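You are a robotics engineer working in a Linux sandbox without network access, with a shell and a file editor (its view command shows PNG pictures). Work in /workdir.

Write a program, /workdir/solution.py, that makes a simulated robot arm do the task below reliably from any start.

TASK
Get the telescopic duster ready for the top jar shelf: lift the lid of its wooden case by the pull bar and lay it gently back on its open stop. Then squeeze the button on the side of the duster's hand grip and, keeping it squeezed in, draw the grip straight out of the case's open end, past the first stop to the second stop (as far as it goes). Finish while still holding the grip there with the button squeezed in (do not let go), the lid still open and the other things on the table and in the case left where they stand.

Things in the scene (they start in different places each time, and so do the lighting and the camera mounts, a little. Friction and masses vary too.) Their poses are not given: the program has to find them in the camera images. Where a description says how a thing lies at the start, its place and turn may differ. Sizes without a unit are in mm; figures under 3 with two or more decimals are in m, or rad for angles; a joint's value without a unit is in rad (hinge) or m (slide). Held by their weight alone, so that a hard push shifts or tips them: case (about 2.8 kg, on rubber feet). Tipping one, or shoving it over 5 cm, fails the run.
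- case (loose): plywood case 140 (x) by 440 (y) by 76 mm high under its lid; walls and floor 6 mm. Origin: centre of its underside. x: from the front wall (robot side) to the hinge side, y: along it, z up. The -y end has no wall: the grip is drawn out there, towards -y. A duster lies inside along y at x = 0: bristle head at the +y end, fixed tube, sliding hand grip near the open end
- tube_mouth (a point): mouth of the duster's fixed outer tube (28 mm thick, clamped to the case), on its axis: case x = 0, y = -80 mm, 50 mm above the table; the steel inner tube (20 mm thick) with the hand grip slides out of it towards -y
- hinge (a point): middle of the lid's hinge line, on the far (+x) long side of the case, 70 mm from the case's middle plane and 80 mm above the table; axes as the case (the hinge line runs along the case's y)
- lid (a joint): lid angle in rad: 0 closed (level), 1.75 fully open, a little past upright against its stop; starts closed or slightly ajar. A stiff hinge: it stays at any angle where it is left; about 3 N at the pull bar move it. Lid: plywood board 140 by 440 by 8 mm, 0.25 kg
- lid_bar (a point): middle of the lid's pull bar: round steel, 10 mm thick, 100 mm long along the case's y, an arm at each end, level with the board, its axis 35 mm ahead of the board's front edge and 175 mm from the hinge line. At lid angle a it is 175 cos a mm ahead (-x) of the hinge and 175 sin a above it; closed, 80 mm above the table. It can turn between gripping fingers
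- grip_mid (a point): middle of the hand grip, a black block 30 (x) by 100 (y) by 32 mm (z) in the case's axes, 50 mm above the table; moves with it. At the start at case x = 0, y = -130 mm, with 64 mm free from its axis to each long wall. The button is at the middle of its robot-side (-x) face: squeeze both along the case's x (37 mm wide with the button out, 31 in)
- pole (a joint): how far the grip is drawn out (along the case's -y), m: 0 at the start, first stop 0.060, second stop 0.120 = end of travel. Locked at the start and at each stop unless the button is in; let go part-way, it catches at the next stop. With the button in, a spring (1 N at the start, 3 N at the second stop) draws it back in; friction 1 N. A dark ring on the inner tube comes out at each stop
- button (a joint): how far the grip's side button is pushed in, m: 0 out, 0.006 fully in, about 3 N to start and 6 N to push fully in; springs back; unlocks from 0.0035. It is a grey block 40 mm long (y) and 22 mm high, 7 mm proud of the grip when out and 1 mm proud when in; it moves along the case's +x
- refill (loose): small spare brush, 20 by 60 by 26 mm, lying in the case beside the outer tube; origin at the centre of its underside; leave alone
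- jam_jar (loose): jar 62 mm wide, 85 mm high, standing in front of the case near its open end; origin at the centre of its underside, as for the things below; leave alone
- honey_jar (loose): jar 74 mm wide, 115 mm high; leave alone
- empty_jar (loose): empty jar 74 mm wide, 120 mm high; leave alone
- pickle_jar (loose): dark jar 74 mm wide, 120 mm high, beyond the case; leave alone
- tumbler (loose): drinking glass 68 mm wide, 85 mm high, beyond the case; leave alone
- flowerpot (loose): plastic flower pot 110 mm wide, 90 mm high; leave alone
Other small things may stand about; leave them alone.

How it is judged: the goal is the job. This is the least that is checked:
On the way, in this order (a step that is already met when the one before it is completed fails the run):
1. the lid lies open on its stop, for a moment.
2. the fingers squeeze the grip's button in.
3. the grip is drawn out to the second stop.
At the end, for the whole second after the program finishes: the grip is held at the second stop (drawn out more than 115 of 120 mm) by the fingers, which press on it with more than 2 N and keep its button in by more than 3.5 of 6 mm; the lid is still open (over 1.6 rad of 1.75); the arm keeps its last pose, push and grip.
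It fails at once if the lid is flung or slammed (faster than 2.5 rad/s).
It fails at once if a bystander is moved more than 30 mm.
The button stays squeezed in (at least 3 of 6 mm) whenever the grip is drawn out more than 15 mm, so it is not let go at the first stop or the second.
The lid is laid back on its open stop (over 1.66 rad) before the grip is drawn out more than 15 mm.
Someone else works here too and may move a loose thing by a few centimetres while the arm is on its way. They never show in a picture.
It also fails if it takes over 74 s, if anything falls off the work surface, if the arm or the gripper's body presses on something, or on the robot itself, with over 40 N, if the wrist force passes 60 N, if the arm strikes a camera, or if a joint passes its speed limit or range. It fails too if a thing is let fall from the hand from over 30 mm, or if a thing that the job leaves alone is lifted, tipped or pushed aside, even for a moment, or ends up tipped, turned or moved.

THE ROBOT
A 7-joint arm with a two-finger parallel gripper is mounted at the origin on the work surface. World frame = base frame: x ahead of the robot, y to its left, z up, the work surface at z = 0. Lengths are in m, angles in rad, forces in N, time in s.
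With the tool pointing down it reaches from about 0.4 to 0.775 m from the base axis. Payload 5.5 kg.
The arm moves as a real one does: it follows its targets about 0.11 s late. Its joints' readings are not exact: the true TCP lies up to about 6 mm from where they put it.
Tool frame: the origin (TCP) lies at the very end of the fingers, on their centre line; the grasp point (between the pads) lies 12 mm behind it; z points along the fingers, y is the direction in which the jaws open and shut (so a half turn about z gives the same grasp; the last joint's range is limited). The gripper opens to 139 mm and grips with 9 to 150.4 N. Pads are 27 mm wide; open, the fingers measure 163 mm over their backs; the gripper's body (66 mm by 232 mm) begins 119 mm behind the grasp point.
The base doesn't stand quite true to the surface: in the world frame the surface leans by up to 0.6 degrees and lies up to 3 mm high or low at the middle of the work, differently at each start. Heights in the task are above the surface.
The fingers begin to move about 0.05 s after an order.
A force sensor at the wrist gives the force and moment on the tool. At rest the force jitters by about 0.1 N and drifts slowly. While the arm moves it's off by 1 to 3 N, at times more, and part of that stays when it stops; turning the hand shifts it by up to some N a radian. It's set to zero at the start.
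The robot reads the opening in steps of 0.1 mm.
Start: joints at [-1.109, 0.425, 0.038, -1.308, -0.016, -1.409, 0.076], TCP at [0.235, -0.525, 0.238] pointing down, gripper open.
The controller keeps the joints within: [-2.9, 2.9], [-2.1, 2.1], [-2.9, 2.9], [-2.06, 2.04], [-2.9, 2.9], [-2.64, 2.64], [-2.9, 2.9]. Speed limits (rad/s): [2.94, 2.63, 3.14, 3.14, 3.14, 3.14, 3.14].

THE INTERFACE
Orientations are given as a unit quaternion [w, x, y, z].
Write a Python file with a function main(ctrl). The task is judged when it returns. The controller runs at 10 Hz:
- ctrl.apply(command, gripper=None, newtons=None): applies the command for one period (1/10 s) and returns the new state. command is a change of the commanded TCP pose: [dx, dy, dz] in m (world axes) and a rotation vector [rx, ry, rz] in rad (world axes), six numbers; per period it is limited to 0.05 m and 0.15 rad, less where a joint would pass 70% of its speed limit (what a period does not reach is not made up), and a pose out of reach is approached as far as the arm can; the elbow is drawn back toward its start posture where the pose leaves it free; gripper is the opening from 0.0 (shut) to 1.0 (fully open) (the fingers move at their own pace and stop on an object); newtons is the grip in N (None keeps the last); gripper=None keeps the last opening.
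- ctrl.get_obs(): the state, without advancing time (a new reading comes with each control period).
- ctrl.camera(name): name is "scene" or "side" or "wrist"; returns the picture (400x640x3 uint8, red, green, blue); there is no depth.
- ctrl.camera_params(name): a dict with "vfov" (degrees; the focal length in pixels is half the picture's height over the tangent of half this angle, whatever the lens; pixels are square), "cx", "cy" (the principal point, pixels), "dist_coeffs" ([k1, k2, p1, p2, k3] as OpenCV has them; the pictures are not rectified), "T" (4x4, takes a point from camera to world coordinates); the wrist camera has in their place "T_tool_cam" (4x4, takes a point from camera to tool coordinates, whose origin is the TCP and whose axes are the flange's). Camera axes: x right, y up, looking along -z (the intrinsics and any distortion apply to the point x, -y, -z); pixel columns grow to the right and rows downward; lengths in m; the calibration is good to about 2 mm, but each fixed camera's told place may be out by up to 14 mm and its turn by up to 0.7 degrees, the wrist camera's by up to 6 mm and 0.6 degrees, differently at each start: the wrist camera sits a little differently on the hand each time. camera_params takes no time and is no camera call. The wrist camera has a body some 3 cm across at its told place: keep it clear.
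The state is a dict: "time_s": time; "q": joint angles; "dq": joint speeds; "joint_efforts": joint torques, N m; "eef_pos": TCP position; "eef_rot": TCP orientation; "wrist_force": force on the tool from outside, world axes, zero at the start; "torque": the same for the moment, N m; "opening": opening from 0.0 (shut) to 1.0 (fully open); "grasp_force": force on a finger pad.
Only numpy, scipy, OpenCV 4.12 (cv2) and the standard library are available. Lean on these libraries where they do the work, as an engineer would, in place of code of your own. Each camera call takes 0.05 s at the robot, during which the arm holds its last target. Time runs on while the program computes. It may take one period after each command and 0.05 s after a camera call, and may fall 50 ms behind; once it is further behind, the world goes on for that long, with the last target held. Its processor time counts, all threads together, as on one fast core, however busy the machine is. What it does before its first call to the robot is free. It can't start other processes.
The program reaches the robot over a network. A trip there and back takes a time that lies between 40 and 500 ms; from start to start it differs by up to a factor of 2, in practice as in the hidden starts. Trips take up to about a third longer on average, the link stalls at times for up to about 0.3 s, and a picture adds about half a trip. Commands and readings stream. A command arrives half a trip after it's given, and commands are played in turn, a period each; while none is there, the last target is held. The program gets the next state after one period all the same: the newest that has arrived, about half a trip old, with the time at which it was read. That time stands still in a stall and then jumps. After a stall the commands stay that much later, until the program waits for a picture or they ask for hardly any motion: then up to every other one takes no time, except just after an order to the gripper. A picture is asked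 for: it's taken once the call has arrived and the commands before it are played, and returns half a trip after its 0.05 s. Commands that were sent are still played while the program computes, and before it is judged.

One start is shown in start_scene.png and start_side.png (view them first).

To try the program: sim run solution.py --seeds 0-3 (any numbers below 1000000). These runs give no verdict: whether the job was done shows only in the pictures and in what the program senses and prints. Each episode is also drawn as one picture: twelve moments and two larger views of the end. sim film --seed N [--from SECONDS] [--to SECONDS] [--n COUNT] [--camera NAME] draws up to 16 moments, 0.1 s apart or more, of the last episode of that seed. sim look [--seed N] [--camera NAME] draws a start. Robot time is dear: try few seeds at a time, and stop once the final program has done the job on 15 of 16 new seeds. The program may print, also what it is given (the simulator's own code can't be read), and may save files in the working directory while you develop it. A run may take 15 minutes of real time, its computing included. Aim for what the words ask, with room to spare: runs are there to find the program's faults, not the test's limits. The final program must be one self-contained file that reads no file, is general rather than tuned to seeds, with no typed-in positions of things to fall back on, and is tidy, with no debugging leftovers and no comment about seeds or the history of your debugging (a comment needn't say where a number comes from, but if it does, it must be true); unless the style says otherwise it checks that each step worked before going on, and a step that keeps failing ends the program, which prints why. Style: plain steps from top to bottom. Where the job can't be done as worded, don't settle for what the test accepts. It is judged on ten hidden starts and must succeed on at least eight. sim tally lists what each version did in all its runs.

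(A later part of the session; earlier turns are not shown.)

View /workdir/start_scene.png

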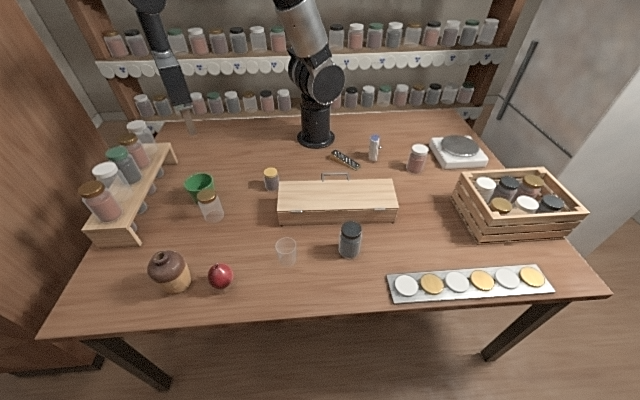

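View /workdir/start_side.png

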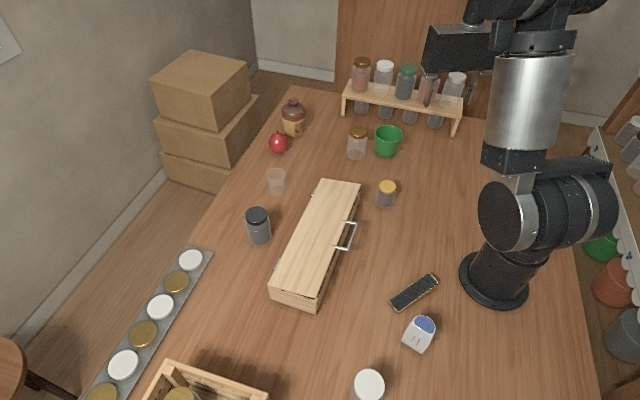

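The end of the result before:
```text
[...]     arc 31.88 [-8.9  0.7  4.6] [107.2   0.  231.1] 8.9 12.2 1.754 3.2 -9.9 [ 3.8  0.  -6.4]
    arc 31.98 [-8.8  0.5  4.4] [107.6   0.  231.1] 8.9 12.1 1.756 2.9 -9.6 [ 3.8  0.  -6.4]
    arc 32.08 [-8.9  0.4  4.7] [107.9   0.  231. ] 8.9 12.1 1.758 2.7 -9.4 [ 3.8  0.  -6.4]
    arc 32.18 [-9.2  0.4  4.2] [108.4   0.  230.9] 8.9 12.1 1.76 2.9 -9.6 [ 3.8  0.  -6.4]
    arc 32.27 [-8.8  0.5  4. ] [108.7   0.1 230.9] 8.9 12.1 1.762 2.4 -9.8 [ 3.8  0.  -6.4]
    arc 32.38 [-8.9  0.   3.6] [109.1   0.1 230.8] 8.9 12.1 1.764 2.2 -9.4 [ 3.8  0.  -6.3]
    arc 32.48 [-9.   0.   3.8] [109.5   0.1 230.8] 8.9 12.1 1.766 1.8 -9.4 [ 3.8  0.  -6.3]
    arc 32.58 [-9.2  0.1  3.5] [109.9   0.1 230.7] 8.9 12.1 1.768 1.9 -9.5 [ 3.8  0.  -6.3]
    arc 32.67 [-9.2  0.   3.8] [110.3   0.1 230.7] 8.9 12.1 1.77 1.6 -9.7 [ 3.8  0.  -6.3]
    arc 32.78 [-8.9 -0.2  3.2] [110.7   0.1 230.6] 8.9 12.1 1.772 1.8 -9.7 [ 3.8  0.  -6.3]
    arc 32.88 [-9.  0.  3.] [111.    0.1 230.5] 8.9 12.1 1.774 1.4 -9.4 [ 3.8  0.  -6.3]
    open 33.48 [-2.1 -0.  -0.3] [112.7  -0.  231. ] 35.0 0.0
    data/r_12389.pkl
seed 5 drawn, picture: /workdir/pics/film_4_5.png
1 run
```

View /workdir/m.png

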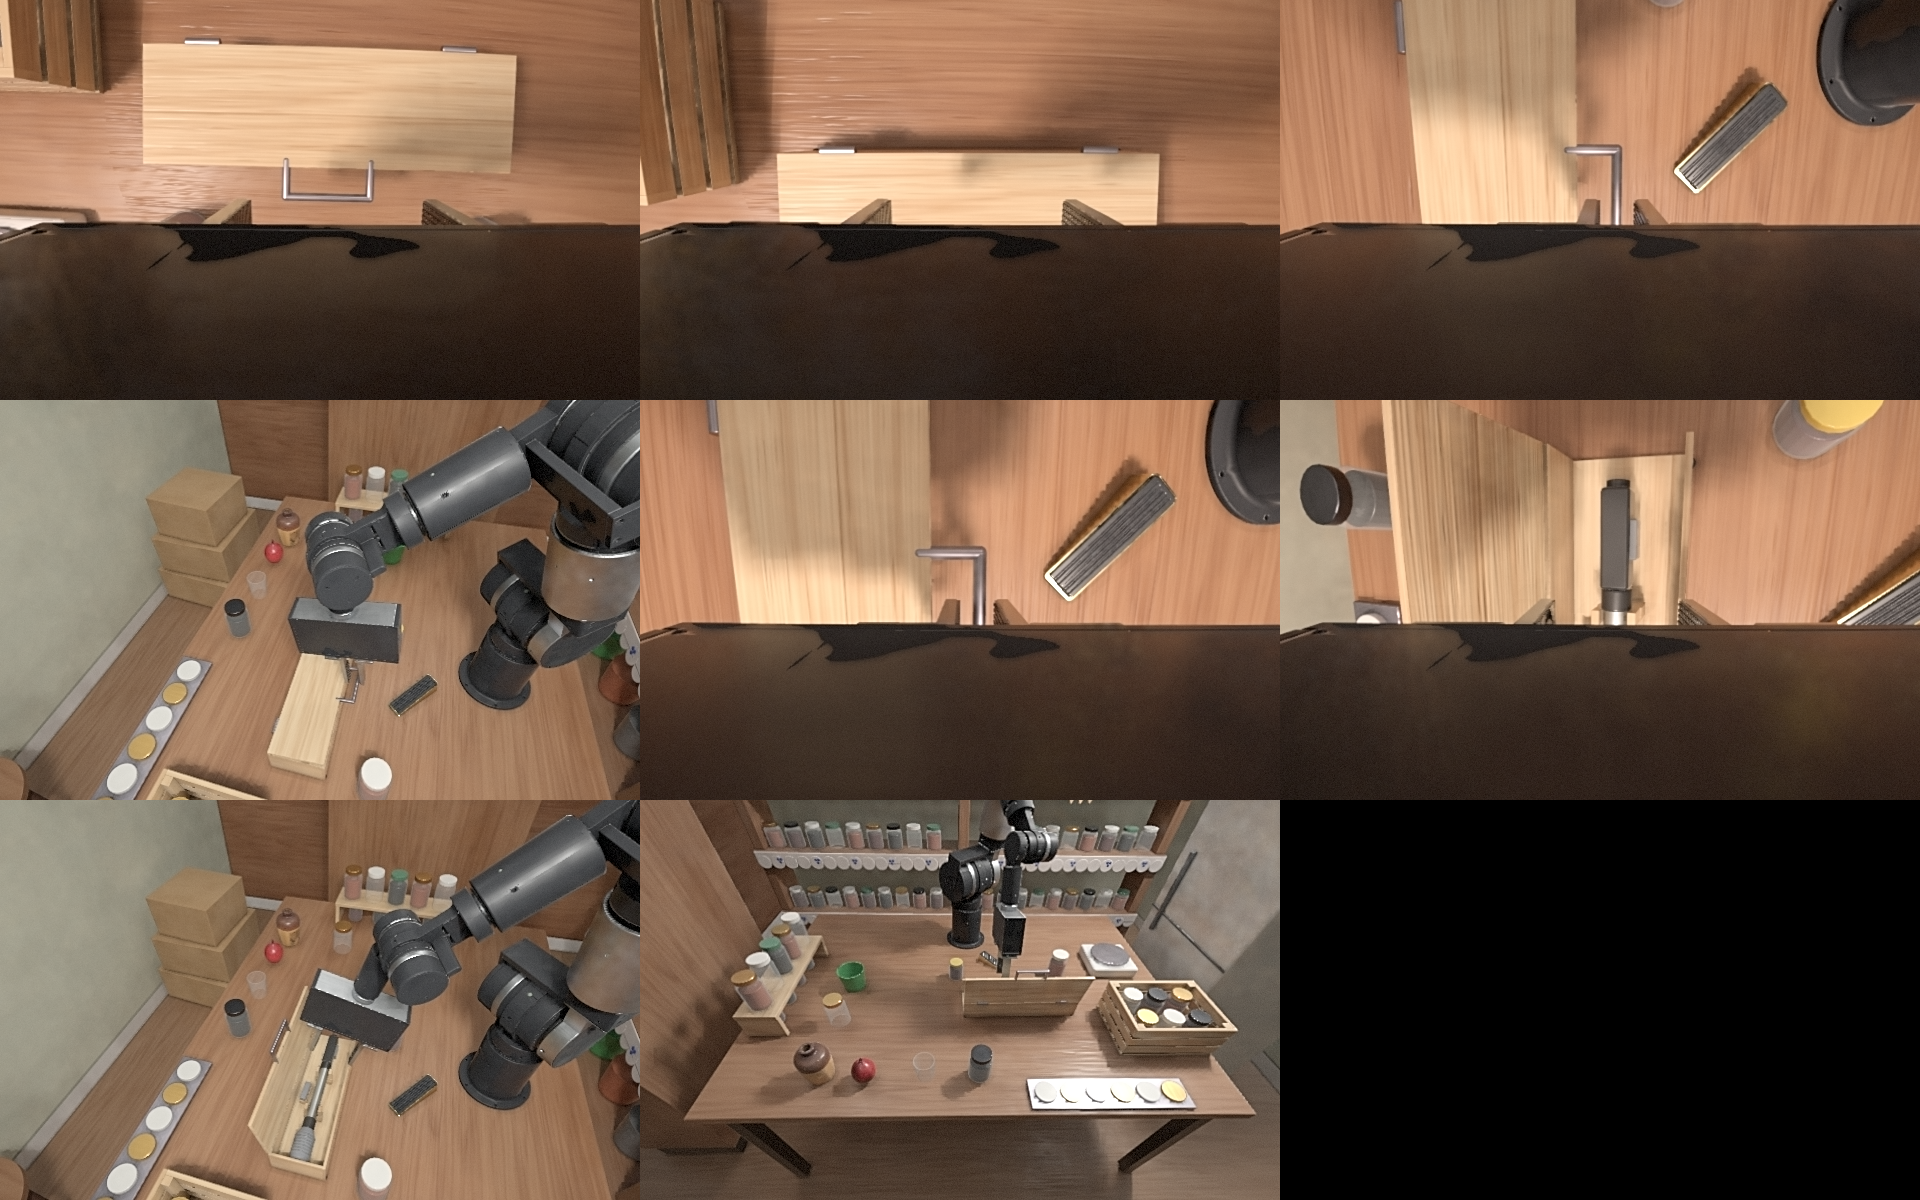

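```bash
cd /workdir; python3 - <<'E'
s=open('part1.py').read()
a=s.index("# An outline is");b=s.index("class View")
s=s[:a]+'''
# Straight edges (start, end), each with its brighter side on the left in the given RGB mix.
Outline = namedtuple("Outline", "edges mix")
BRIGHTNESS = (0.3, 0.6, 0.1)
PALE_WOOD = (-1.0, 2.0, -0.2)
STEEL = (-0.9, 0.0, 1.5)


def lid_outline():
    """The top face of the lid, in the lid's frame: open end, hinge side, far end, front."""
    x, y, z = -LID_WIDTH, LID_LENGTH / 2, LID_THICKNESS / 2
    corners = [(x, -y, z), (0, -y, z), (0, y, z), (x, y, z)]
    return Outline(np.stack([corners, np.roll(corners, -1, axis=0)], axis=1), PALE_WOOD)


def raised_lid_outline():
    """The raised lid's end and upper edge as seen from above the grip, in the lid's frame."""
    x, y, z = -LID_WIDTH, -LID_LENGTH / 2, LID_THICKNESS / 2
    return Outline(np.array([[(-0.01, y, -z), (-0.08, y, -z)],
                             [(x, -0.18, z), (x, -0.10, z)]]), PALE_WOOD)


def bar_outline():
    """The part of the pull bar and its arm that shows ahead of the fingers, in the lid's frame."""
    x, y = -BAR_RADIUS, -0.050
    return Outline(np.array([[(x + 0.005, -0.043, 0), (x + 0.005, -0.012, 0)],
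                             [(x - 0.005, -0.012, 0), (x - 0.005, -0.048, 0)],
                             [(x + 0.005, y - 0.004, 0), (x + 0.035, y - 0.004, 0)],
                             [(x + 0.035, y + 0.004, 0), (x + 0.008, y + 0.004, 0)]]), STEEL)


def grip_outline():
    """The dark grip's long sides and the end of the case's floor, about the grip's middle."""
    x, y, z = GRIP_HALF_SIZE
    _, floor_y, floor_z = (0, -LID_LENGTH / 2, 0.006) - GRIP
    return Outline(np.array([[(x, y - 0.005, z), (x, 0.005 - y, z)],
                             [(-x, 0.005 - y, -z), (-x, -0.025, -z)],
                             [(-x, 0.025, -z), (-x, y - 0.005, -z)],
                             [(-0.050, floor_y, floor_z), (-0.015, floor_y, floor_z)],
                             [(0.030, floor_y, floor_z), (0.060, floor_y, floor_z)]]), PALE_WOOD)


def finger_outline(gap):
    """Pad, tip and back of both fingers as the wrist camera sees them, in the tool frame."""
    x, pad, back = FINGER_HALF_WIDTH, gap / 2, gap / 2 + FINGER_THICKNESS
    right = np.array([[(0, pad, 0), (x - 0.002, pad, 0)],
                      [(x, pad + 0.004, 0), (x, back, 0)],
                      [(x, back, 0), (x, back, -0.04)]])
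    return Outline(np.concatenate([right, right[:, ::-1] * (1, -1, 1)]), BRIGHTNESS)


'''+s[b:]
s=s.replace("import cv2\n","from collections import namedtuple\n\nimport cv2\n")
s=s.replace('''        self.log_rgb = np.log(picture.astype(np.float32) + 20)
        self.shade = cv2.GaussianBlur(picture[..., 1].astype(np.float32), (0, 0), 0.7)
''','''        self.rgb = cv2.GaussianBlur(picture.astype(np.float32), (0, 0), 0.7)
''')
s=s.replace("3 * view.log_rgb[..., 1] - 1.5 * view.log_rgb[..., 0] - 0.5 * view.log_rgb[..., 2]","np.log(view.rgb + 20) @ np.float32([-1.5, 3.0, -0.5])")
s=s.replace("def contrast(self, pixels, normals):","def contrast(self, pixels, normals, mix):").replace("        ahead, behind = (map_coordinates(self.shade,","        shade = self.rgb @ np.float32(mix)\n        ahead, behind = (map_coordinates(shade,")
s=s.replace("outline[:, 0], outline[:, 1]","outline.edges[:, 0], outline.edges[:, 1]").replace("per_step, 1), normals)","per_step, 1), normals, outline.mix)").replace("* normals, normals)","* normals, normals, outline.mix)")
s=s.replace("np.sqrt(contrast.mean(axis=2).clip(0))","np.sqrt(np.tanh(contrast / 40).mean(axis=2).clip(0))")
open('part1.py','w').write(s)
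E
cat > t2.py <<'E'
from part1 import *
import pickle,time
np.set_printoptions(precision=4,suppress=True,linewidth=150)
d=pickle.load(open('data/r_12389.pkl','rb'));P=d['P'];S=d['pics']
def draw(im,v,ol,T,k=4):
    for e in sample_outline(v,ol,T)[1]:
        for a in e: cv2.circle(im,tuple(np.int32(((a+.5)*k-.5)*16)),16,(0,0,255),-1,cv2.LINE_AA,4)
    return im
def big(i):return cv2.resize(S[i][1],None,fx=4,fy=4,interpolation=cv2.INTER_CUBIC)
def tcp(o):return pose(o['eef_pos'],Rotation.from_quat(o['eef_rot'],scalar_first=True).as_rotvec())
M=P['wrist']['T_tool_cam'];V=lambda i:View(S[i][1],P['wrist'],tcp(S[i][2])@M)
rel=lambda a,b:difference(np.linalg.inv(b)@a,np.eye(4))
ol=finger_outline(.139);T=tcp(S[3][2]);F,s=fit_outline(V(3),ol,slide_outline(V(3),ol,T,.011,.001),[.004]*3+[.003]*3,(4,2));print(rel(F,T),s)
i0=draw(big(3),V(3),ol,F)[720:920,360:1960]
M=np.linalg.inv(F)@T@M
L,_=search_lid([V(2)],(.48,.18),.1,.005);L,s=fit_outline(V(2),lid_outline(),L,[.02,.02,.01,.02,.1,.05]);print(difference(L,np.eye(4)),s)
l,s=fit_outline(V(4),lid_outline(),L,[.02,.0001,.002,.0001,.0001,.02],(6,3));print(rel(l,L),s)
B,s=fit_outline(V(4),bar_outline(),slide_outline(V(4),bar_outline(),L,.01,.001),[.005,.005]+[1e-4]*4,(3,));print('bar',rel(B,L),s)
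i1=draw(draw(big(4),V(4),bar_outline(),B),V(4),lid_outline(),l)[450:920,360:1960]
C,_=case_and_angle(L);G0=C@pose(GRIP);t=time.time()
G=slide_outline(V(7),grip_outline(),G0,.05,.002);print(rel(G,G0),time.time()-t)
G,s=fit_outline(V(7),grip_outline(),G,[.01,.01,1e-4,1e-4,1e-4,.05],(5,3));print('grip',rel(G,G0),s)
C2=G@pose(-GRIP);O,s=fit_outline(V(7),raised_lid_outline(),C2@pose(HINGE,(0,1.75,0)),[1e-5,.003,1e-5,1e-5,.05,1e-5]);print(rel(O,C2),s)
i2=draw(draw(big(7),V(7),grip_outline(),G),V(7),raised_lid_outline(),O)[:920,360:1960]
cv2.imwrite('m.png',np.vstack([i0,i1,i2])[...,::-1])
E
python3 t2.py
```

View /workdir/m.png

```text
[ 0.005   0.0045  0.0008 -0.0015  0.0012  0.0045] [1. 1. 1. 1. 1. 1.]
[0.5578 0.1888 0.0813 0.0069 0.1167 0.0127] [1.  0.8 1.  0.9]
[-0.0001 -0.     -0.0016  0.      0.     -0.0025] [0.     0.4333 0.     0.3667]
bar [ 0.0016 -0.0027 -0.      0.     -0.     -0.    ] [1.     1.     0.     0.9333]
[ 0.004 -0.     0.     0.     0.    -0.   ] 0.046205997467041016
grip [ 0.004  -0.     -0.      0.     -0.     -0.0045] [0.1667 1.     1.     1.     1.    ]
[ 0.07   -0.0022  0.08    0.      1.6817 -0.    ] [0.6333 1.    ]
```

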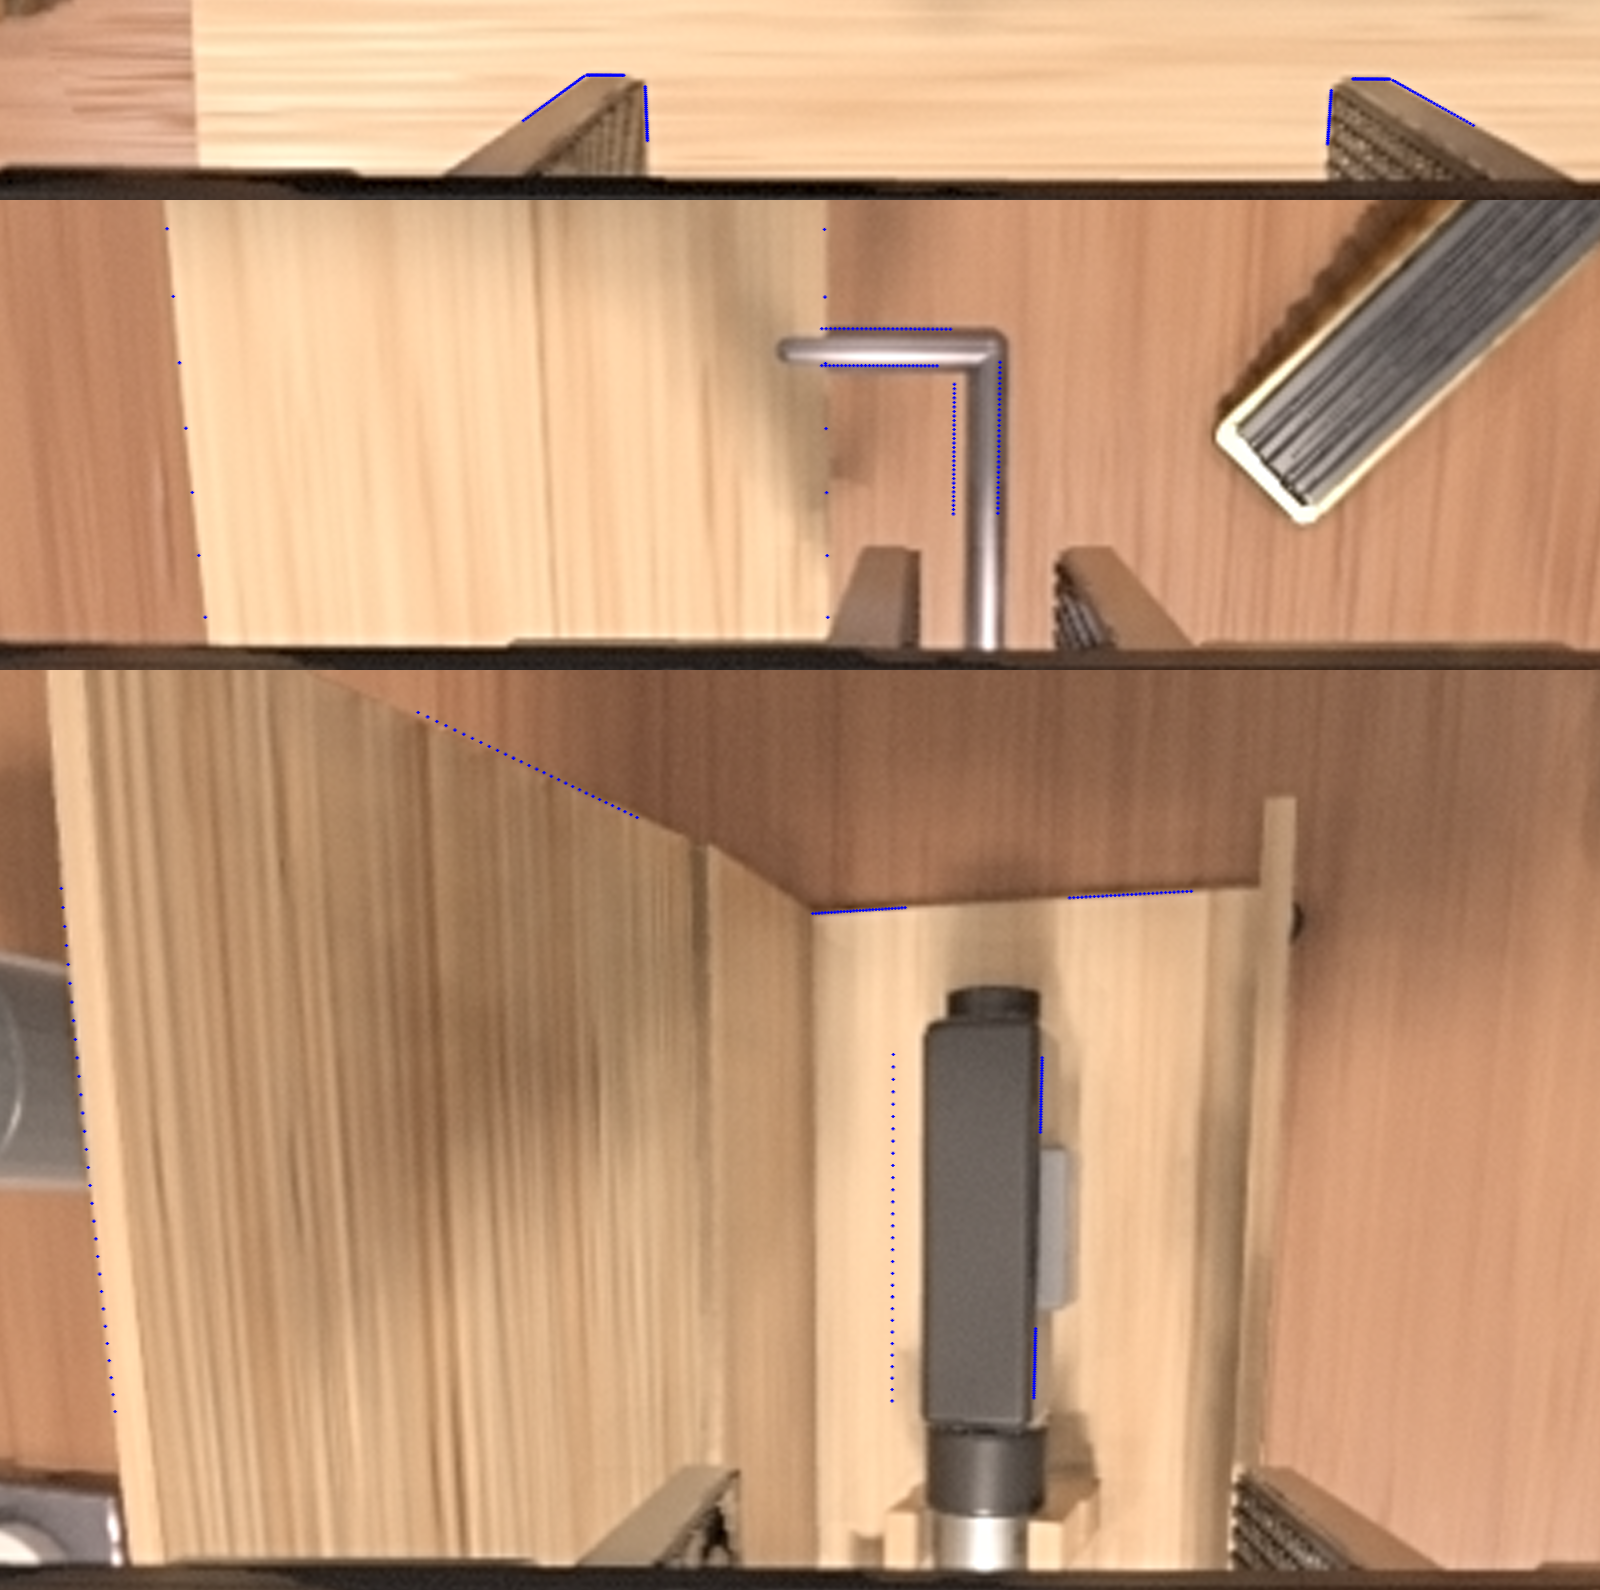

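```bash
cd /workdir; python3 - <<'E'
s=open('part1.py').read()
s=s.replace("STEEL = (-0.9, 0.0, 1.5)","GREYNESS = (-1.0, 0.0, 1.0)")
a=s.index("def bar_outline");b=s.index("def finger_outline")
s=s[:a]+'''def bar_outline():
    """The part of the pull bar and its arm that shows ahead of the fingers, in the lid's frame."""
    x, y = -BAR_RADIUS, -0.050
    core = 0.004    # the rod's rim mirrors the table; only this much either side looks grey
    return Outline(np.array([[(x + core, -0.043, 0), (x + core, -0.012, 0)],
                             [(x - core, -0.012, 0), (x - core, -0.048, 0)],
                             [(x + 0.005, y - core, 0), (x + 0.033, y - core, 0)],
                             [(x + 0.033, y + core, 0), (x + 0.008, y + core, 0)]]), GREYNESS)


def grip_outline():
    """The sides of the grip's dark top and the end of the case's floor, about the grip's middle."""
    x, y, z = GRIP_HALF_SIZE
    _, floor_y, floor_z = (0, -LID_LENGTH / 2, 0.006) - GRIP
    return Outline(np.array([[(x, y - 0.005, z), (x, 0.025, z)],
                             [(x, -0.025, z), (x, 0.005 - y, z)],
                             [(-x, 0.005 - y, z), (-x, -0.025, z)],
                             [(-x, 0.025, z), (-x, y - 0.005, z)],
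                             [(-0.050, floor_y, floor_z), (0.055, floor_y, floor_z)]]), PALE_WOOD)


'''+s[b:]
open('part1.py','w').write(s)
E
python3 t2.py
cat > part3.py <<'E'


# ---------------------------------------------------------------- the steps

TRIES = 3
GIVE = 1e-5             # m per N per period: how fast the hand yields to a sideways load
BAR_GAP = 0.027         # leaves equal room beside the bar and before the lid's board
BAR_DEPTH = 0.014       # from the fingertips to the bar's axis
BAR_LEAN = (0.15, -0.25)    # of the hand, lid closed and open: keeps both ends of the arc in reach
GRIP_GAP = 0.060
GRIP_LEAN = -0.30       # toward the robot, so that the gripper's wide body clears the open lid
SQUEEZED = (0.028, 0.0345)  # gap between the leaning fingers with the button in


def find_case(robot):
    """Rough pose of the case from the fixed cameras, anywhere in the arm's reach ahead."""
    for _ in range(TRIES):
        lid, score = search_lid([robot.look("scene"), robot.look("side")], (0.58, 0), 0.42, 0.006)
        if score > 0.25:
            return case_and_angle(lid)[0]
    raise StepFailed("the fixed cameras do not show the case")


def survey_lid(robot, case):
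    """Pose of the lid from a wrist picture of its whole top; also the camera's pose for it."""
    for _ in range(TRIES):
        robot.move(case @ pose((-0.085, 0, 0.22)) @ JAWS_ALONG, 0.28)
        view = robot.look("wrist")
        lid, score = search_lid([view], case[:3, 3], 0.10, 0.005)
        if score > 0.25:
            lid, support = fit_outline(view, lid_outline(), lid, [0.02, 0.02, 0.01, 0.02, 0.1, 0.05])
            if support.min() > 0.5 and abs(lid[2, 3] - HINGE[2]) < 0.02:
                return lid, view.pose
        case = find_case(robot)
    raise StepFailed("the wrist camera does not show the lid clearly")


def calibrate_wrist_camera(robot, case):
    """Correct the camera's mount by where it shows the fingertips against the pale lid."""
    for x in (0.020, 0.0, 0.040):
        robot.move(case @ pose((x, 0, 0.19)) @ JAWS_ALONG, 0.15)
        view, outline = robot.look("wrist"), finger_outline(robot.gap())
        seen = slide_outline(view, outline, robot.tool(), 0.011, 0.001)
        seen, support = fit_outline(view, outline, seen, [0.004] * 3 + [0.003] * 3, (4, 2))
        if support.mean() > 0.85:
            robot.camera_mount = np.linalg.inv(seen) @ robot.tool() @ robot.camera_mount
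            return
    raise StepFailed("the wrist camera does not show the fingertips clearly")


def hand_on_bar(case, angle, back=0.0):
    """Tool pose that holds the bar at a lid angle, or stands back from it."""
    bar = HINGE + BAR_RADIUS * np.array([-np.cos(angle), 0, np.sin(angle)])
    lean = np.interp(angle, (0, LID_STOP), BAR_LEAN)
    return case @ pose(bar, (0, lean, 0)) @ JAWS_ACROSS @ pose((0, 0, BAR_DEPTH - back))


def confirm_lid(view, lid):
    """The lid's pose trimmed by a picture from just above the bar; None if it has been moved."""
    trimmed, edges = fit_outline(view, lid_outline(), lid,
                                 [0.02, FIXED, 0.002, FIXED, FIXED, 0.02], (6, 3))
    bar = slide_outline(view, bar_outline(), trimmed, 0.012, 0.001)
    _, rods = fit_outline(view, bar_outline(), bar, [0.002, 0.002] + [FIXED] * 4, (3,))
    print('confirm', difference(np.linalg.inv(lid) @ trimmed, np.eye(4)), edges, (np.linalg.inv(trimmed) @ bar)[:2, 3], rods)  #DBG
    in_place = (min(edges[1], edges[3]) > 0.2 and min(rods[:2].max(), rods[2:].max()) > 0.5
                and abs((np.linalg.inv(trimmed) @ bar)[0, 3]) < 0.0045)
    return trimmed if in_place else None


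def hover_over_bar(robot, case):
    """Measure the lid and bring the fingers just above its bar; start over if the case moves."""
    for attempt in range(TRIES):
        lid, camera = survey_lid(robot, case)
        if attempt == 0:
            tool = robot.tool()
            calibrate_wrist_camera(robot, case_and_angle(lid)[0])
            lid = tool @ robot.camera_mount @ np.linalg.inv(camera) @ lid
            print('mount', difference(robot.camera_mount, np.linalg.inv(tool) @ camera))  #DBG
        case, angle = case_and_angle(lid)
        print('case', difference(case, np.eye(4)), angle, robot.state['time_s'])  #DBG
        robot.set_gap(BAR_GAP)
        robot.move(hand_on_bar(case, angle, back=0.04), 0.15)
        lid = confirm_lid(robot.look("wrist"), lid)
        if lid is not None:
            return case_and_angle(lid)
        print("The case is not where it was; measuring it again.")
        robot.glide(pose((0, 0, 0.06)) @ robot.target, 0.12)
    raise StepFailed("the pull bar is not where the lid's outline puts it")


def grasp_bar(robot, case):
    """Take the pull bar between the fingers; returns the case, the lid angle and the free force."""
    for _ in range(TRIES):
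        case, angle = hover_over_bar(robot, case)
        robot.move(hand_on_bar(case, angle), 0.04)
        free_force = robot.hold(3)
        if robot.squeeze(15) and 0.006 < robot.gap() < 0.014:
            return case, angle, free_force
        print("The fingers missed the bar; trying again.")
        robot.let_go(BAR_GAP, back=0.08)
    raise StepFailed("the fingers do not get hold of the pull bar")


def open_lid(robot, case, start_angle, free_force):
    """Swing the bar about the hinge, yielding along the lid, then feel for the open stop."""
    give = np.zeros(3)

    def swing_to(angle):
        """One period along the arc; returns the force that resists it."""
        outward = case[:3, :3] @ (-np.cos(angle), 0, np.sin(angle))
        onward = case[:3, :3] @ (np.sin(angle), 0, np.cos(angle))
        give[:] += outward * GIVE * beyond((robot.force() - free_force) @ outward, 1.5)
        robot.step(pose(give) @ hand_on_bar(case, angle))
        load = robot.force() - free_force
        TR.append((robot.state['time_s'], angle, load @ outward, -load @ onward, *give * 1000))  #DBG
        if robot.gap() < 0.005:
            raise StepFailed(f"the bar slipped out of the fingers at {angle:.2f} rad")
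        if np.linalg.norm(load) > 35:
            raise StepFailed(f"the lid jams at {angle:.2f} rad")
        return -load @ onward

    near_stop = LID_STOP - 0.045
    resistance = [swing_to(start_angle + (near_stop - start_angle) * share) for share in eased(8)]
    friction = np.median(resistance[-12:-2])

    # Creep, because a few newtons against the stop are enough to rock the case.
    for angle in np.arange(near_stop, LID_STOP + 0.035, 0.0012):
        resistance.append(swing_to(angle))
        if min(resistance[-2:]) > friction + 1.8:
            break
    print('stop', angle, friction, np.round(resistance[-8:], 1), give, robot.state['time_s'])  #DBG
    robot.step(robot.tool())    # take back what was commanded while that reading was on its way
    robot.let_go(0.035, back=0.04)


def hand_on_grip(case, back=0.0, along=0.0):
    """Tool pose with one fingertip on the middle of the button, or back from it, or along the case."""
    return (case @ pose(GRIP + (0.001, along, 0.001), (0, GRIP_LEAN, 0)) @ JAWS_ACROSS
            @ pose((0, 0, -back)))


def find_grip(robot, case):
    """Look into the open case: its pose by the grip, and a check that the lid lies back."""
    robot.glide(hand_on_grip(case, back=0.23, along=0.06), 0.15)
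    robot.set_gap(0.10)
    for back in (0.15, 0.07, 0.07, 0.07):
        robot.move(hand_on_grip(case, back, along=0.06), 0.10)
        view = robot.look("wrist")
        grip = slide_outline(view, grip_outline(), case @ pose(GRIP), 0.05, 0.002)
        grip, support = fit_outline(view, grip_outline(), grip,
                                    [0.01, 0.01, FIXED, FIXED, FIXED, 0.05], (6, 3))
        print('grip', difference(np.linalg.inv(case @ pose(GRIP)) @ grip, np.eye(4)), support)  #DBG
        if support.mean() < 0.7:
            continue
        shift = np.linalg.norm(grip[:3, 3] - transform(case, GRIP))
        case = grip @ pose(-GRIP)
        lid, support = fit_outline(view, raised_lid_outline(), case @ pose(HINGE, (0, LID_STOP, 0)),
                                   [FIXED, 0.003, FIXED, FIXED, 0.1, FIXED])
        angle = case_and_angle(lid)[1]
        print('lid', angle, support)  #DBG
        if support[1] > 0.4 and angle > 1.66 and back < 0.1 and shift < 0.008:
            return case
    raise StepFailed("the wrist camera does not show the grip with the lid laid back")


def squeeze_grip(robot, case):
    """Close the fingers on the grip and its button; returns the case and the free force."""
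    for _ in range(TRIES):
        case = find_grip(robot, case)
        robot.set_gap(GRIP_GAP)
        robot.glide(hand_on_grip(case, back=0.045), 0.07)
        robot.move(hand_on_grip(case), 0.035)
        free_force = robot.hold(3)
        robot.look('wrist')  #DBG
        if robot.squeeze(25) and SQUEEZED[0] < robot.gap() < SQUEEZED[1]:
            return case, free_force
        print(f"The fingers stopped {robot.gap() * 1000:.1f} mm apart; trying again.")
        robot.let_go(GRIP_GAP, back=0.06)
    raise StepFailed("the grip's button does not go in")


def draw_grip(robot, case, free_force):
    """Draw the grip along the case, yielding sideways, until it meets the end of its travel."""
    start, outward = robot.target, -case[:3, 1]
    give = np.zeros(3)

    def draw_to(distance):
        """One period along the pole; returns the force that resists it."""
        load = robot.force() - free_force
        give[:] += GIVE * beyond(load - outward * (load @ outward), 1.5)
        robot.step(pose(give + outward * distance) @ start)
        load = robot.force() - free_force
        TR2.append((robot.state['time_s'], distance, *(load @ case[:3, :3]), *give * 1000, robot.gap() * 1000, (robot.tool() - start)[:3, 3] @ outward))  #DBG
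        if not SQUEEZED[0] < robot.gap() < SQUEEZED[1]:
            raise StepFailed(f"the fingers lost the button {distance * 1000:.0f} mm out")
        if np.linalg.norm(load) > 30 and distance < TRAVEL - 0.005:
            raise StepFailed(f"the pole jams {distance * 1000:.0f} mm out")
        return -load @ outward

    near_end = TRAVEL - 0.003
    resistance = [draw_to(near_end * share) for share in np.r_[np.zeros(8), eased(5)]]
    spring = np.median(resistance[-10:])
    for distance in np.arange(near_end, TRAVEL + 0.008, 0.00015):
        resistance.append(draw_to(distance))
        if min(resistance[-2:]) > spring + 2.5:
            robot.step(robot.tool())
            robot.hold(8)
            print('end', (robot.force() - free_force) @ case[:3, :3], robot.gap(), robot.state['grasp_force'], robot.state['q'])  #DBG
            return (robot.tool() - start)[:3, 3] @ outward
    raise StepFailed("the second stop was not felt at the end of the pole's travel")


def main(ctrl):
    robot = Robot(ctrl)
    try:
        case = find_case(robot)
        robot.glide(pose((0.05, 0.05, 0.04)) @ robot.target, 0.15)     # up, clear of the jars
        case, angle, free_force = grasp_bar(robot, case)
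        open_lid(robot, case, angle, free_force)
        case, free_force = squeeze_grip(robot, case)
        drawn = draw_grip(robot, case, free_force)
        print(f"Holding the grip at the second stop, {drawn * 1000:.1f} mm out, with the button in.")
    except StepFailed as reason:
        print(f"Stopped: {reason}.")
    robot.look('wrist'); robot.look('side')  #DBG
E
python3 - <<'E'
s=open('part2.py').read()
s=s.replace('''    def look(self''','''    def squeeze(self, newtons):
        """Shut the fingers; True once they press on something."""
        self.set_gap(0, newtons)
        pressing = self.wait_for(lambda: self.state["grasp_force"] > 0.7 * newtons)
        self.hold(3)
        return pressing

    def let_go(self, gap, back):
        """Open the fingers, then draw the hand straight back."""
        self.set_gap(gap)
        if not self.wait_for(lambda: self.gap() > gap - 0.003, 3.0):
            raise StepFailed("the fingers do not open")
        self.glide(self.target @ pose((0, 0, -back)), 0.08)

    def look(self''')
open('part2.py','w').write(s)
s=open('part1.py').read()
s=s.replace("GREYNESS = (-1.0, 0.0, 1.0)\n","GREYNESS = (-1.0, 0.0, 1.0)\nFIXED = 1e-6    # spread for a part of a pose that a fit must leave alone\n")
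open('part1.py','w').write(s)
s=open('hook.py').read()
s=s.replace("_main=main","_main=main;TR=[];TR2=[]").replace("pics=c.pics)","pics=c.pics,TR=TR,TR2=TR2)")
open('hook.py','w').write(s)
E
cat > tr.py <<'E'
import sys,pickle,numpy as np
np.set_printoptions(precision=3,suppress=True,linewidth=200,threshold=99999)
d=pickle.load(open(sys.argv[1],'rb'))
for k in('TR','TR2'):
    a=np.array(d[k]);print(np.vstack([a[:-10:4],a[-10:]]) if len(a) else '')
E
cat part1.py part2.py part3.py hook.py > dev.py; sim run dev.py --seeds 5; python3 show.py data/r_12389.pkl; python3 tr.py data/r_12389.pkl
```

View /workdir/m.png

```text
[ 0.005   0.0045  0.0008 -0.0015  0.0012  0.0045] [1. 1. 1. 1. 1. 1.]
[0.5578 0.1888 0.0813 0.0069 0.1167 0.0127] [1.  0.8 1.  0.9]
[-0.0001 -0.     -0.0016  0.      0.     -0.0025] [0.     0.4333 0.     0.3667]
bar [-0.0006 -0.0027  0.     -0.      0.     -0.    ] [1.     0.9    1.     0.3333]
[-0.002  0.     0.     0.     0.    -0.   ] 0.04788351058959961
grip [-0.0028  0.0001 -0.     -0.      0.     -0.0017] [1.     1.     0.9667 1.     1.    ]
[ 0.07   -0.0005  0.08    0.      1.7442  0.    ] [0.6667 1.    ]
seed 5: ran (52.89 s, 0.26 s of it while the program computed)
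  peaks (forces smoothed over 0.04 s; joint_speed as a share of its limit): {'wrist_N': 19.24, 'joint_speed': 0.36}
  printed:
    mount [-0.0048 -0.0045 -0.0008  0.0015 -0.0013 -0.0045]
    case [0.4877 0.1878 0.0014 0.     0.     0.0127] 0.11570794010728397 11.125
    confirm [-0.0002 -0.     -0.0011  0.      0.     -0.0035] [0.     0.4333 0.     0.4   ] [-0.    -0.003] [1.     0.8333 1.     1.    ]
    stop 1.7614000000000043 4.718960448890838 [ 4.8  5.   5.   5.1  4.9  5.4  8.2 10.1] [-0.0016 -0.      0.0021] 32.2
    grip [-0.0001 -0.0006 -0.     -0.      0.      0.0031] [1. 1. 1. 1. 1.]
    lid 1.7569487384491658 [1. 1.]
    grip [ 0.0002 -0.0007 -0.      0.      0.     -0.0041] [1. 1. 1. 1. 1.]
    lid 1.7560514826006184 [0.6667 1.    ]
    end [-0.6352  5.6052 -0.8239] 0.03423689257390051 24.863737283740193 [ 0.2655  0.3977 -0.438  -2.0424  0.4566 -0.4755  1.0641]
    Holding the grip at the second stop, 121.2 mm out, with the button in.
    data/r_12389.pkl
seed 5 drawn, picture: /workdir/pics/film_5_5.png
1 run
[[19.492  0.116  4.593  2.49  -0.025 -0.     0.003]
 [19.892  0.134  8.198  2.954 -0.172 -0.002  0.022]
 [20.292  0.172  6.951  3.943 -0.432 -0.004  0.062]
 [20.7    0.228  2.223  3.875 -0.537 -0.005  0.083]
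 [21.092  0.301  0.823  3.443 -0.558 -0.005  0.089]
 [21.5    0.387 -0.011  3.501 -0.558 -0.005  0.089]
 [21.9    0.484 -0.216  3.407 -0.558 -0.005  0.089]
 [22.3    0.591  1.778  3.729 -0.558 -0.005  0.089]
 [22.7    0.704  5.841  4.088 -0.63  -0.006  0.147]
 [23.1    0.821  8.039  4.579 -0.772 -0.007  0.287]
 [23.5    0.94  15.49   5.476 -0.992 -0.009  0.567]
 [23.9    1.059 13.779  5.402 -1.327 -0.012  1.108]
 [24.3    1.174  7.069  5.121 -1.433 -0.013  1.32 ]
 [24.692  1.284  4.357  4.726 -1.492 -0.014  1.494]
 [25.092  1.386  6.57   4.407 -1.527 -0.014  1.654]
 [25.5    1.479  4.539  4.671 -1.549 -0.014  1.828]
 [25.9    1.558  4.029  5.483 -1.555 -0.014  1.953]
 [26.3    1.623  1.835  5.099 -1.552 -0.014  2.049]
 [26.7    1.671  1.17   4.894 -1.552 -0.014  2.053]
 [27.1    1.698  0.214  4.67  -1.552 -0.014  2.053]
 [27.5    1.705  0.993  4.907 -1.552 -0.014  2.053]
 [27.892  1.71  -1.687  4.885 -1.552 -0.014  2.053]
 [28.3    1.715  0.157  4.787 -1.552 -0.014  2.051]
 [28.7    1.719  1.403  5.223 -1.552 -0.014  2.051]
 [29.1    1.724  0.988  4.877 -1.552 -0.014  2.051]
 [29.5    1.729  0.746  4.921 -1.552 -0.014  2.051]
 [29.892  1.734  0.63   5.453 -1.552 -0.014  2.051]
 [30.3    1.739  0.398  5.059 -1.552 -0.014  2.051]
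 [30.7    1.743  0.259  4.822 -1.552 -0.014  2.051]
 [31.1    1.748  0.131  4.925 -1.552 -0.014  2.051]
 [31.3    1.751  0.498  4.856 -1.552 -0.014  2.051]
 [31.4    1.752  0.38   4.843 -1.552 -0.014  2.051]
 [31.5    1.753 -0.006  4.839 -1.552 -0.014  2.051]
 [31.6    1.754  0.226  5.028 -1.552 -0.014  2.051]
 [31.7    1.755 -0.083  5.035 -1.552 -0.014  2.051]
 [31.8    1.757  0.117  5.112 -1.552 -0.014  2.051]
 [31.9    1.758  0.225  4.866 -1.552 -0.014  2.051]
 [32.     1.759  0.134  5.4   -1.552 -0.014  2.051]
 [32.1    1.76   1.472  8.173 -1.552 -0.014  2.051]
 [32.2    1.761  2.449 10.056 -1.552 -0.014  2.051]]
[[ 41.042   0.     -3.991   0.249  10.916  -0.024   0.      0.098  34.237  -0.   ]
 [ 41.442   0.     -3.909   0.18   11.28   -0.126   0.      0.485  34.237  -0.   ]
 [ 41.842   0.     -1.431   1.232  10.485  -0.188   0.      0.87   34.237   0.   ]
 [ 42.242   0.003   2.102   2.318   3.318  -0.188   0.      1.186  34.237   0.001]
 [ 42.642   0.01    4.308   2.354  -4.519  -0.066   0.      1.075  34.237   0.006]
 [ 43.042   0.02    4.507   3.397  -5.68    0.056   0.      0.929  34.237   0.014]
 [ 43.442   0.031   4.004   3.455  -8.815   0.174   0.      0.712  34.237   0.026]
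 [ 43.833   0.045   1.957   3.468 -12.021   0.245   0.      0.367  34.237   0.038]
 [ 44.242   0.058  -2.151   3.097  -6.557   0.25    0.      0.029  34.237   0.053]
 [ 44.633   0.072  -3.4     3.967  -3.383   0.18    0.     -0.1    34.237   0.066]
 [ 45.042   0.086  -3.794   3.937  -5.358   0.106   0.     -0.19   34.237   0.08 ]
 [ 45.442   0.097  -3.036   3.639  -6.224   0.021   0.     -0.339  34.237   0.093]
 [ 45.833   0.107  -2.983   4.161  -4.661  -0.045   0.     -0.5    34.237   0.103]
 [ 46.242   0.114  -3.073   4.106  -3.848  -0.122   0.     -0.621  34.237   0.111]
 [ 46.642   0.117  -3.236   3.806  -3.812  -0.184   0.     -0.718  34.237   0.116]
 [ 47.042   0.117  -3.377   3.845  -2.95   -0.258   0.     -0.793  34.237   0.117]
 [ 47.433   0.118  -3.355   4.551  -1.304  -0.333   0.     -0.833  34.237   0.118]
 [ 47.842   0.118  -2.815   4.754  -2.431  -0.412   0.     -0.835  34.237   0.118]
 [ 48.242   0.119  -2.559   4.201  -1.454  -0.459   0.     -0.864  34.237   0.119]
 [ 48.642   0.12   -2.225   3.684  -0.496  -0.498   0.     -0.864  34.237   0.119]
 [ 49.042   0.12   -0.941   4.132  -1.684  -0.506   0.     -0.869  34.237   0.12 ]
 [ 49.442   0.121  -0.464   3.65   -1.216  -0.506   0.     -0.874  34.237   0.121]
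 [ 49.542   0.121  -0.485   3.816  -1.088  -0.506   0.     -0.874  34.237   0.121]
 [ 49.642   0.121  -0.55    4.016  -0.86   -0.506   0.     -0.874  34.237   0.121]
 [ 49.742   0.121  -0.412   3.726  -0.174  -0.506   0.     -0.874  34.237   0.121]
 [ 49.833   0.121  -0.302   4.435   0.371  -0.506   0.     -0.874  34.237   0.121]
 [ 49.942   0.122  -0.243   4.875   1.101  -0.506   0.     -0.874  34.237   0.121]
 [ 50.042   0.122  -0.189   5.374  -0.34   -0.506   0.     -0.874  34.237   0.121]
 [ 50.142   0.122   0.243   6.033   0.172  -0.506   0.     -0.874  34.237   0.121]
 [ 50.242   0.122  -0.229   6.866   0.496  -0.506   0.     -0.874  34.237   0.121]
 [ 50.333   0.122  -0.433   7.121   0.855  -0.506   0.     -0.874  34.237   0.121]]
```

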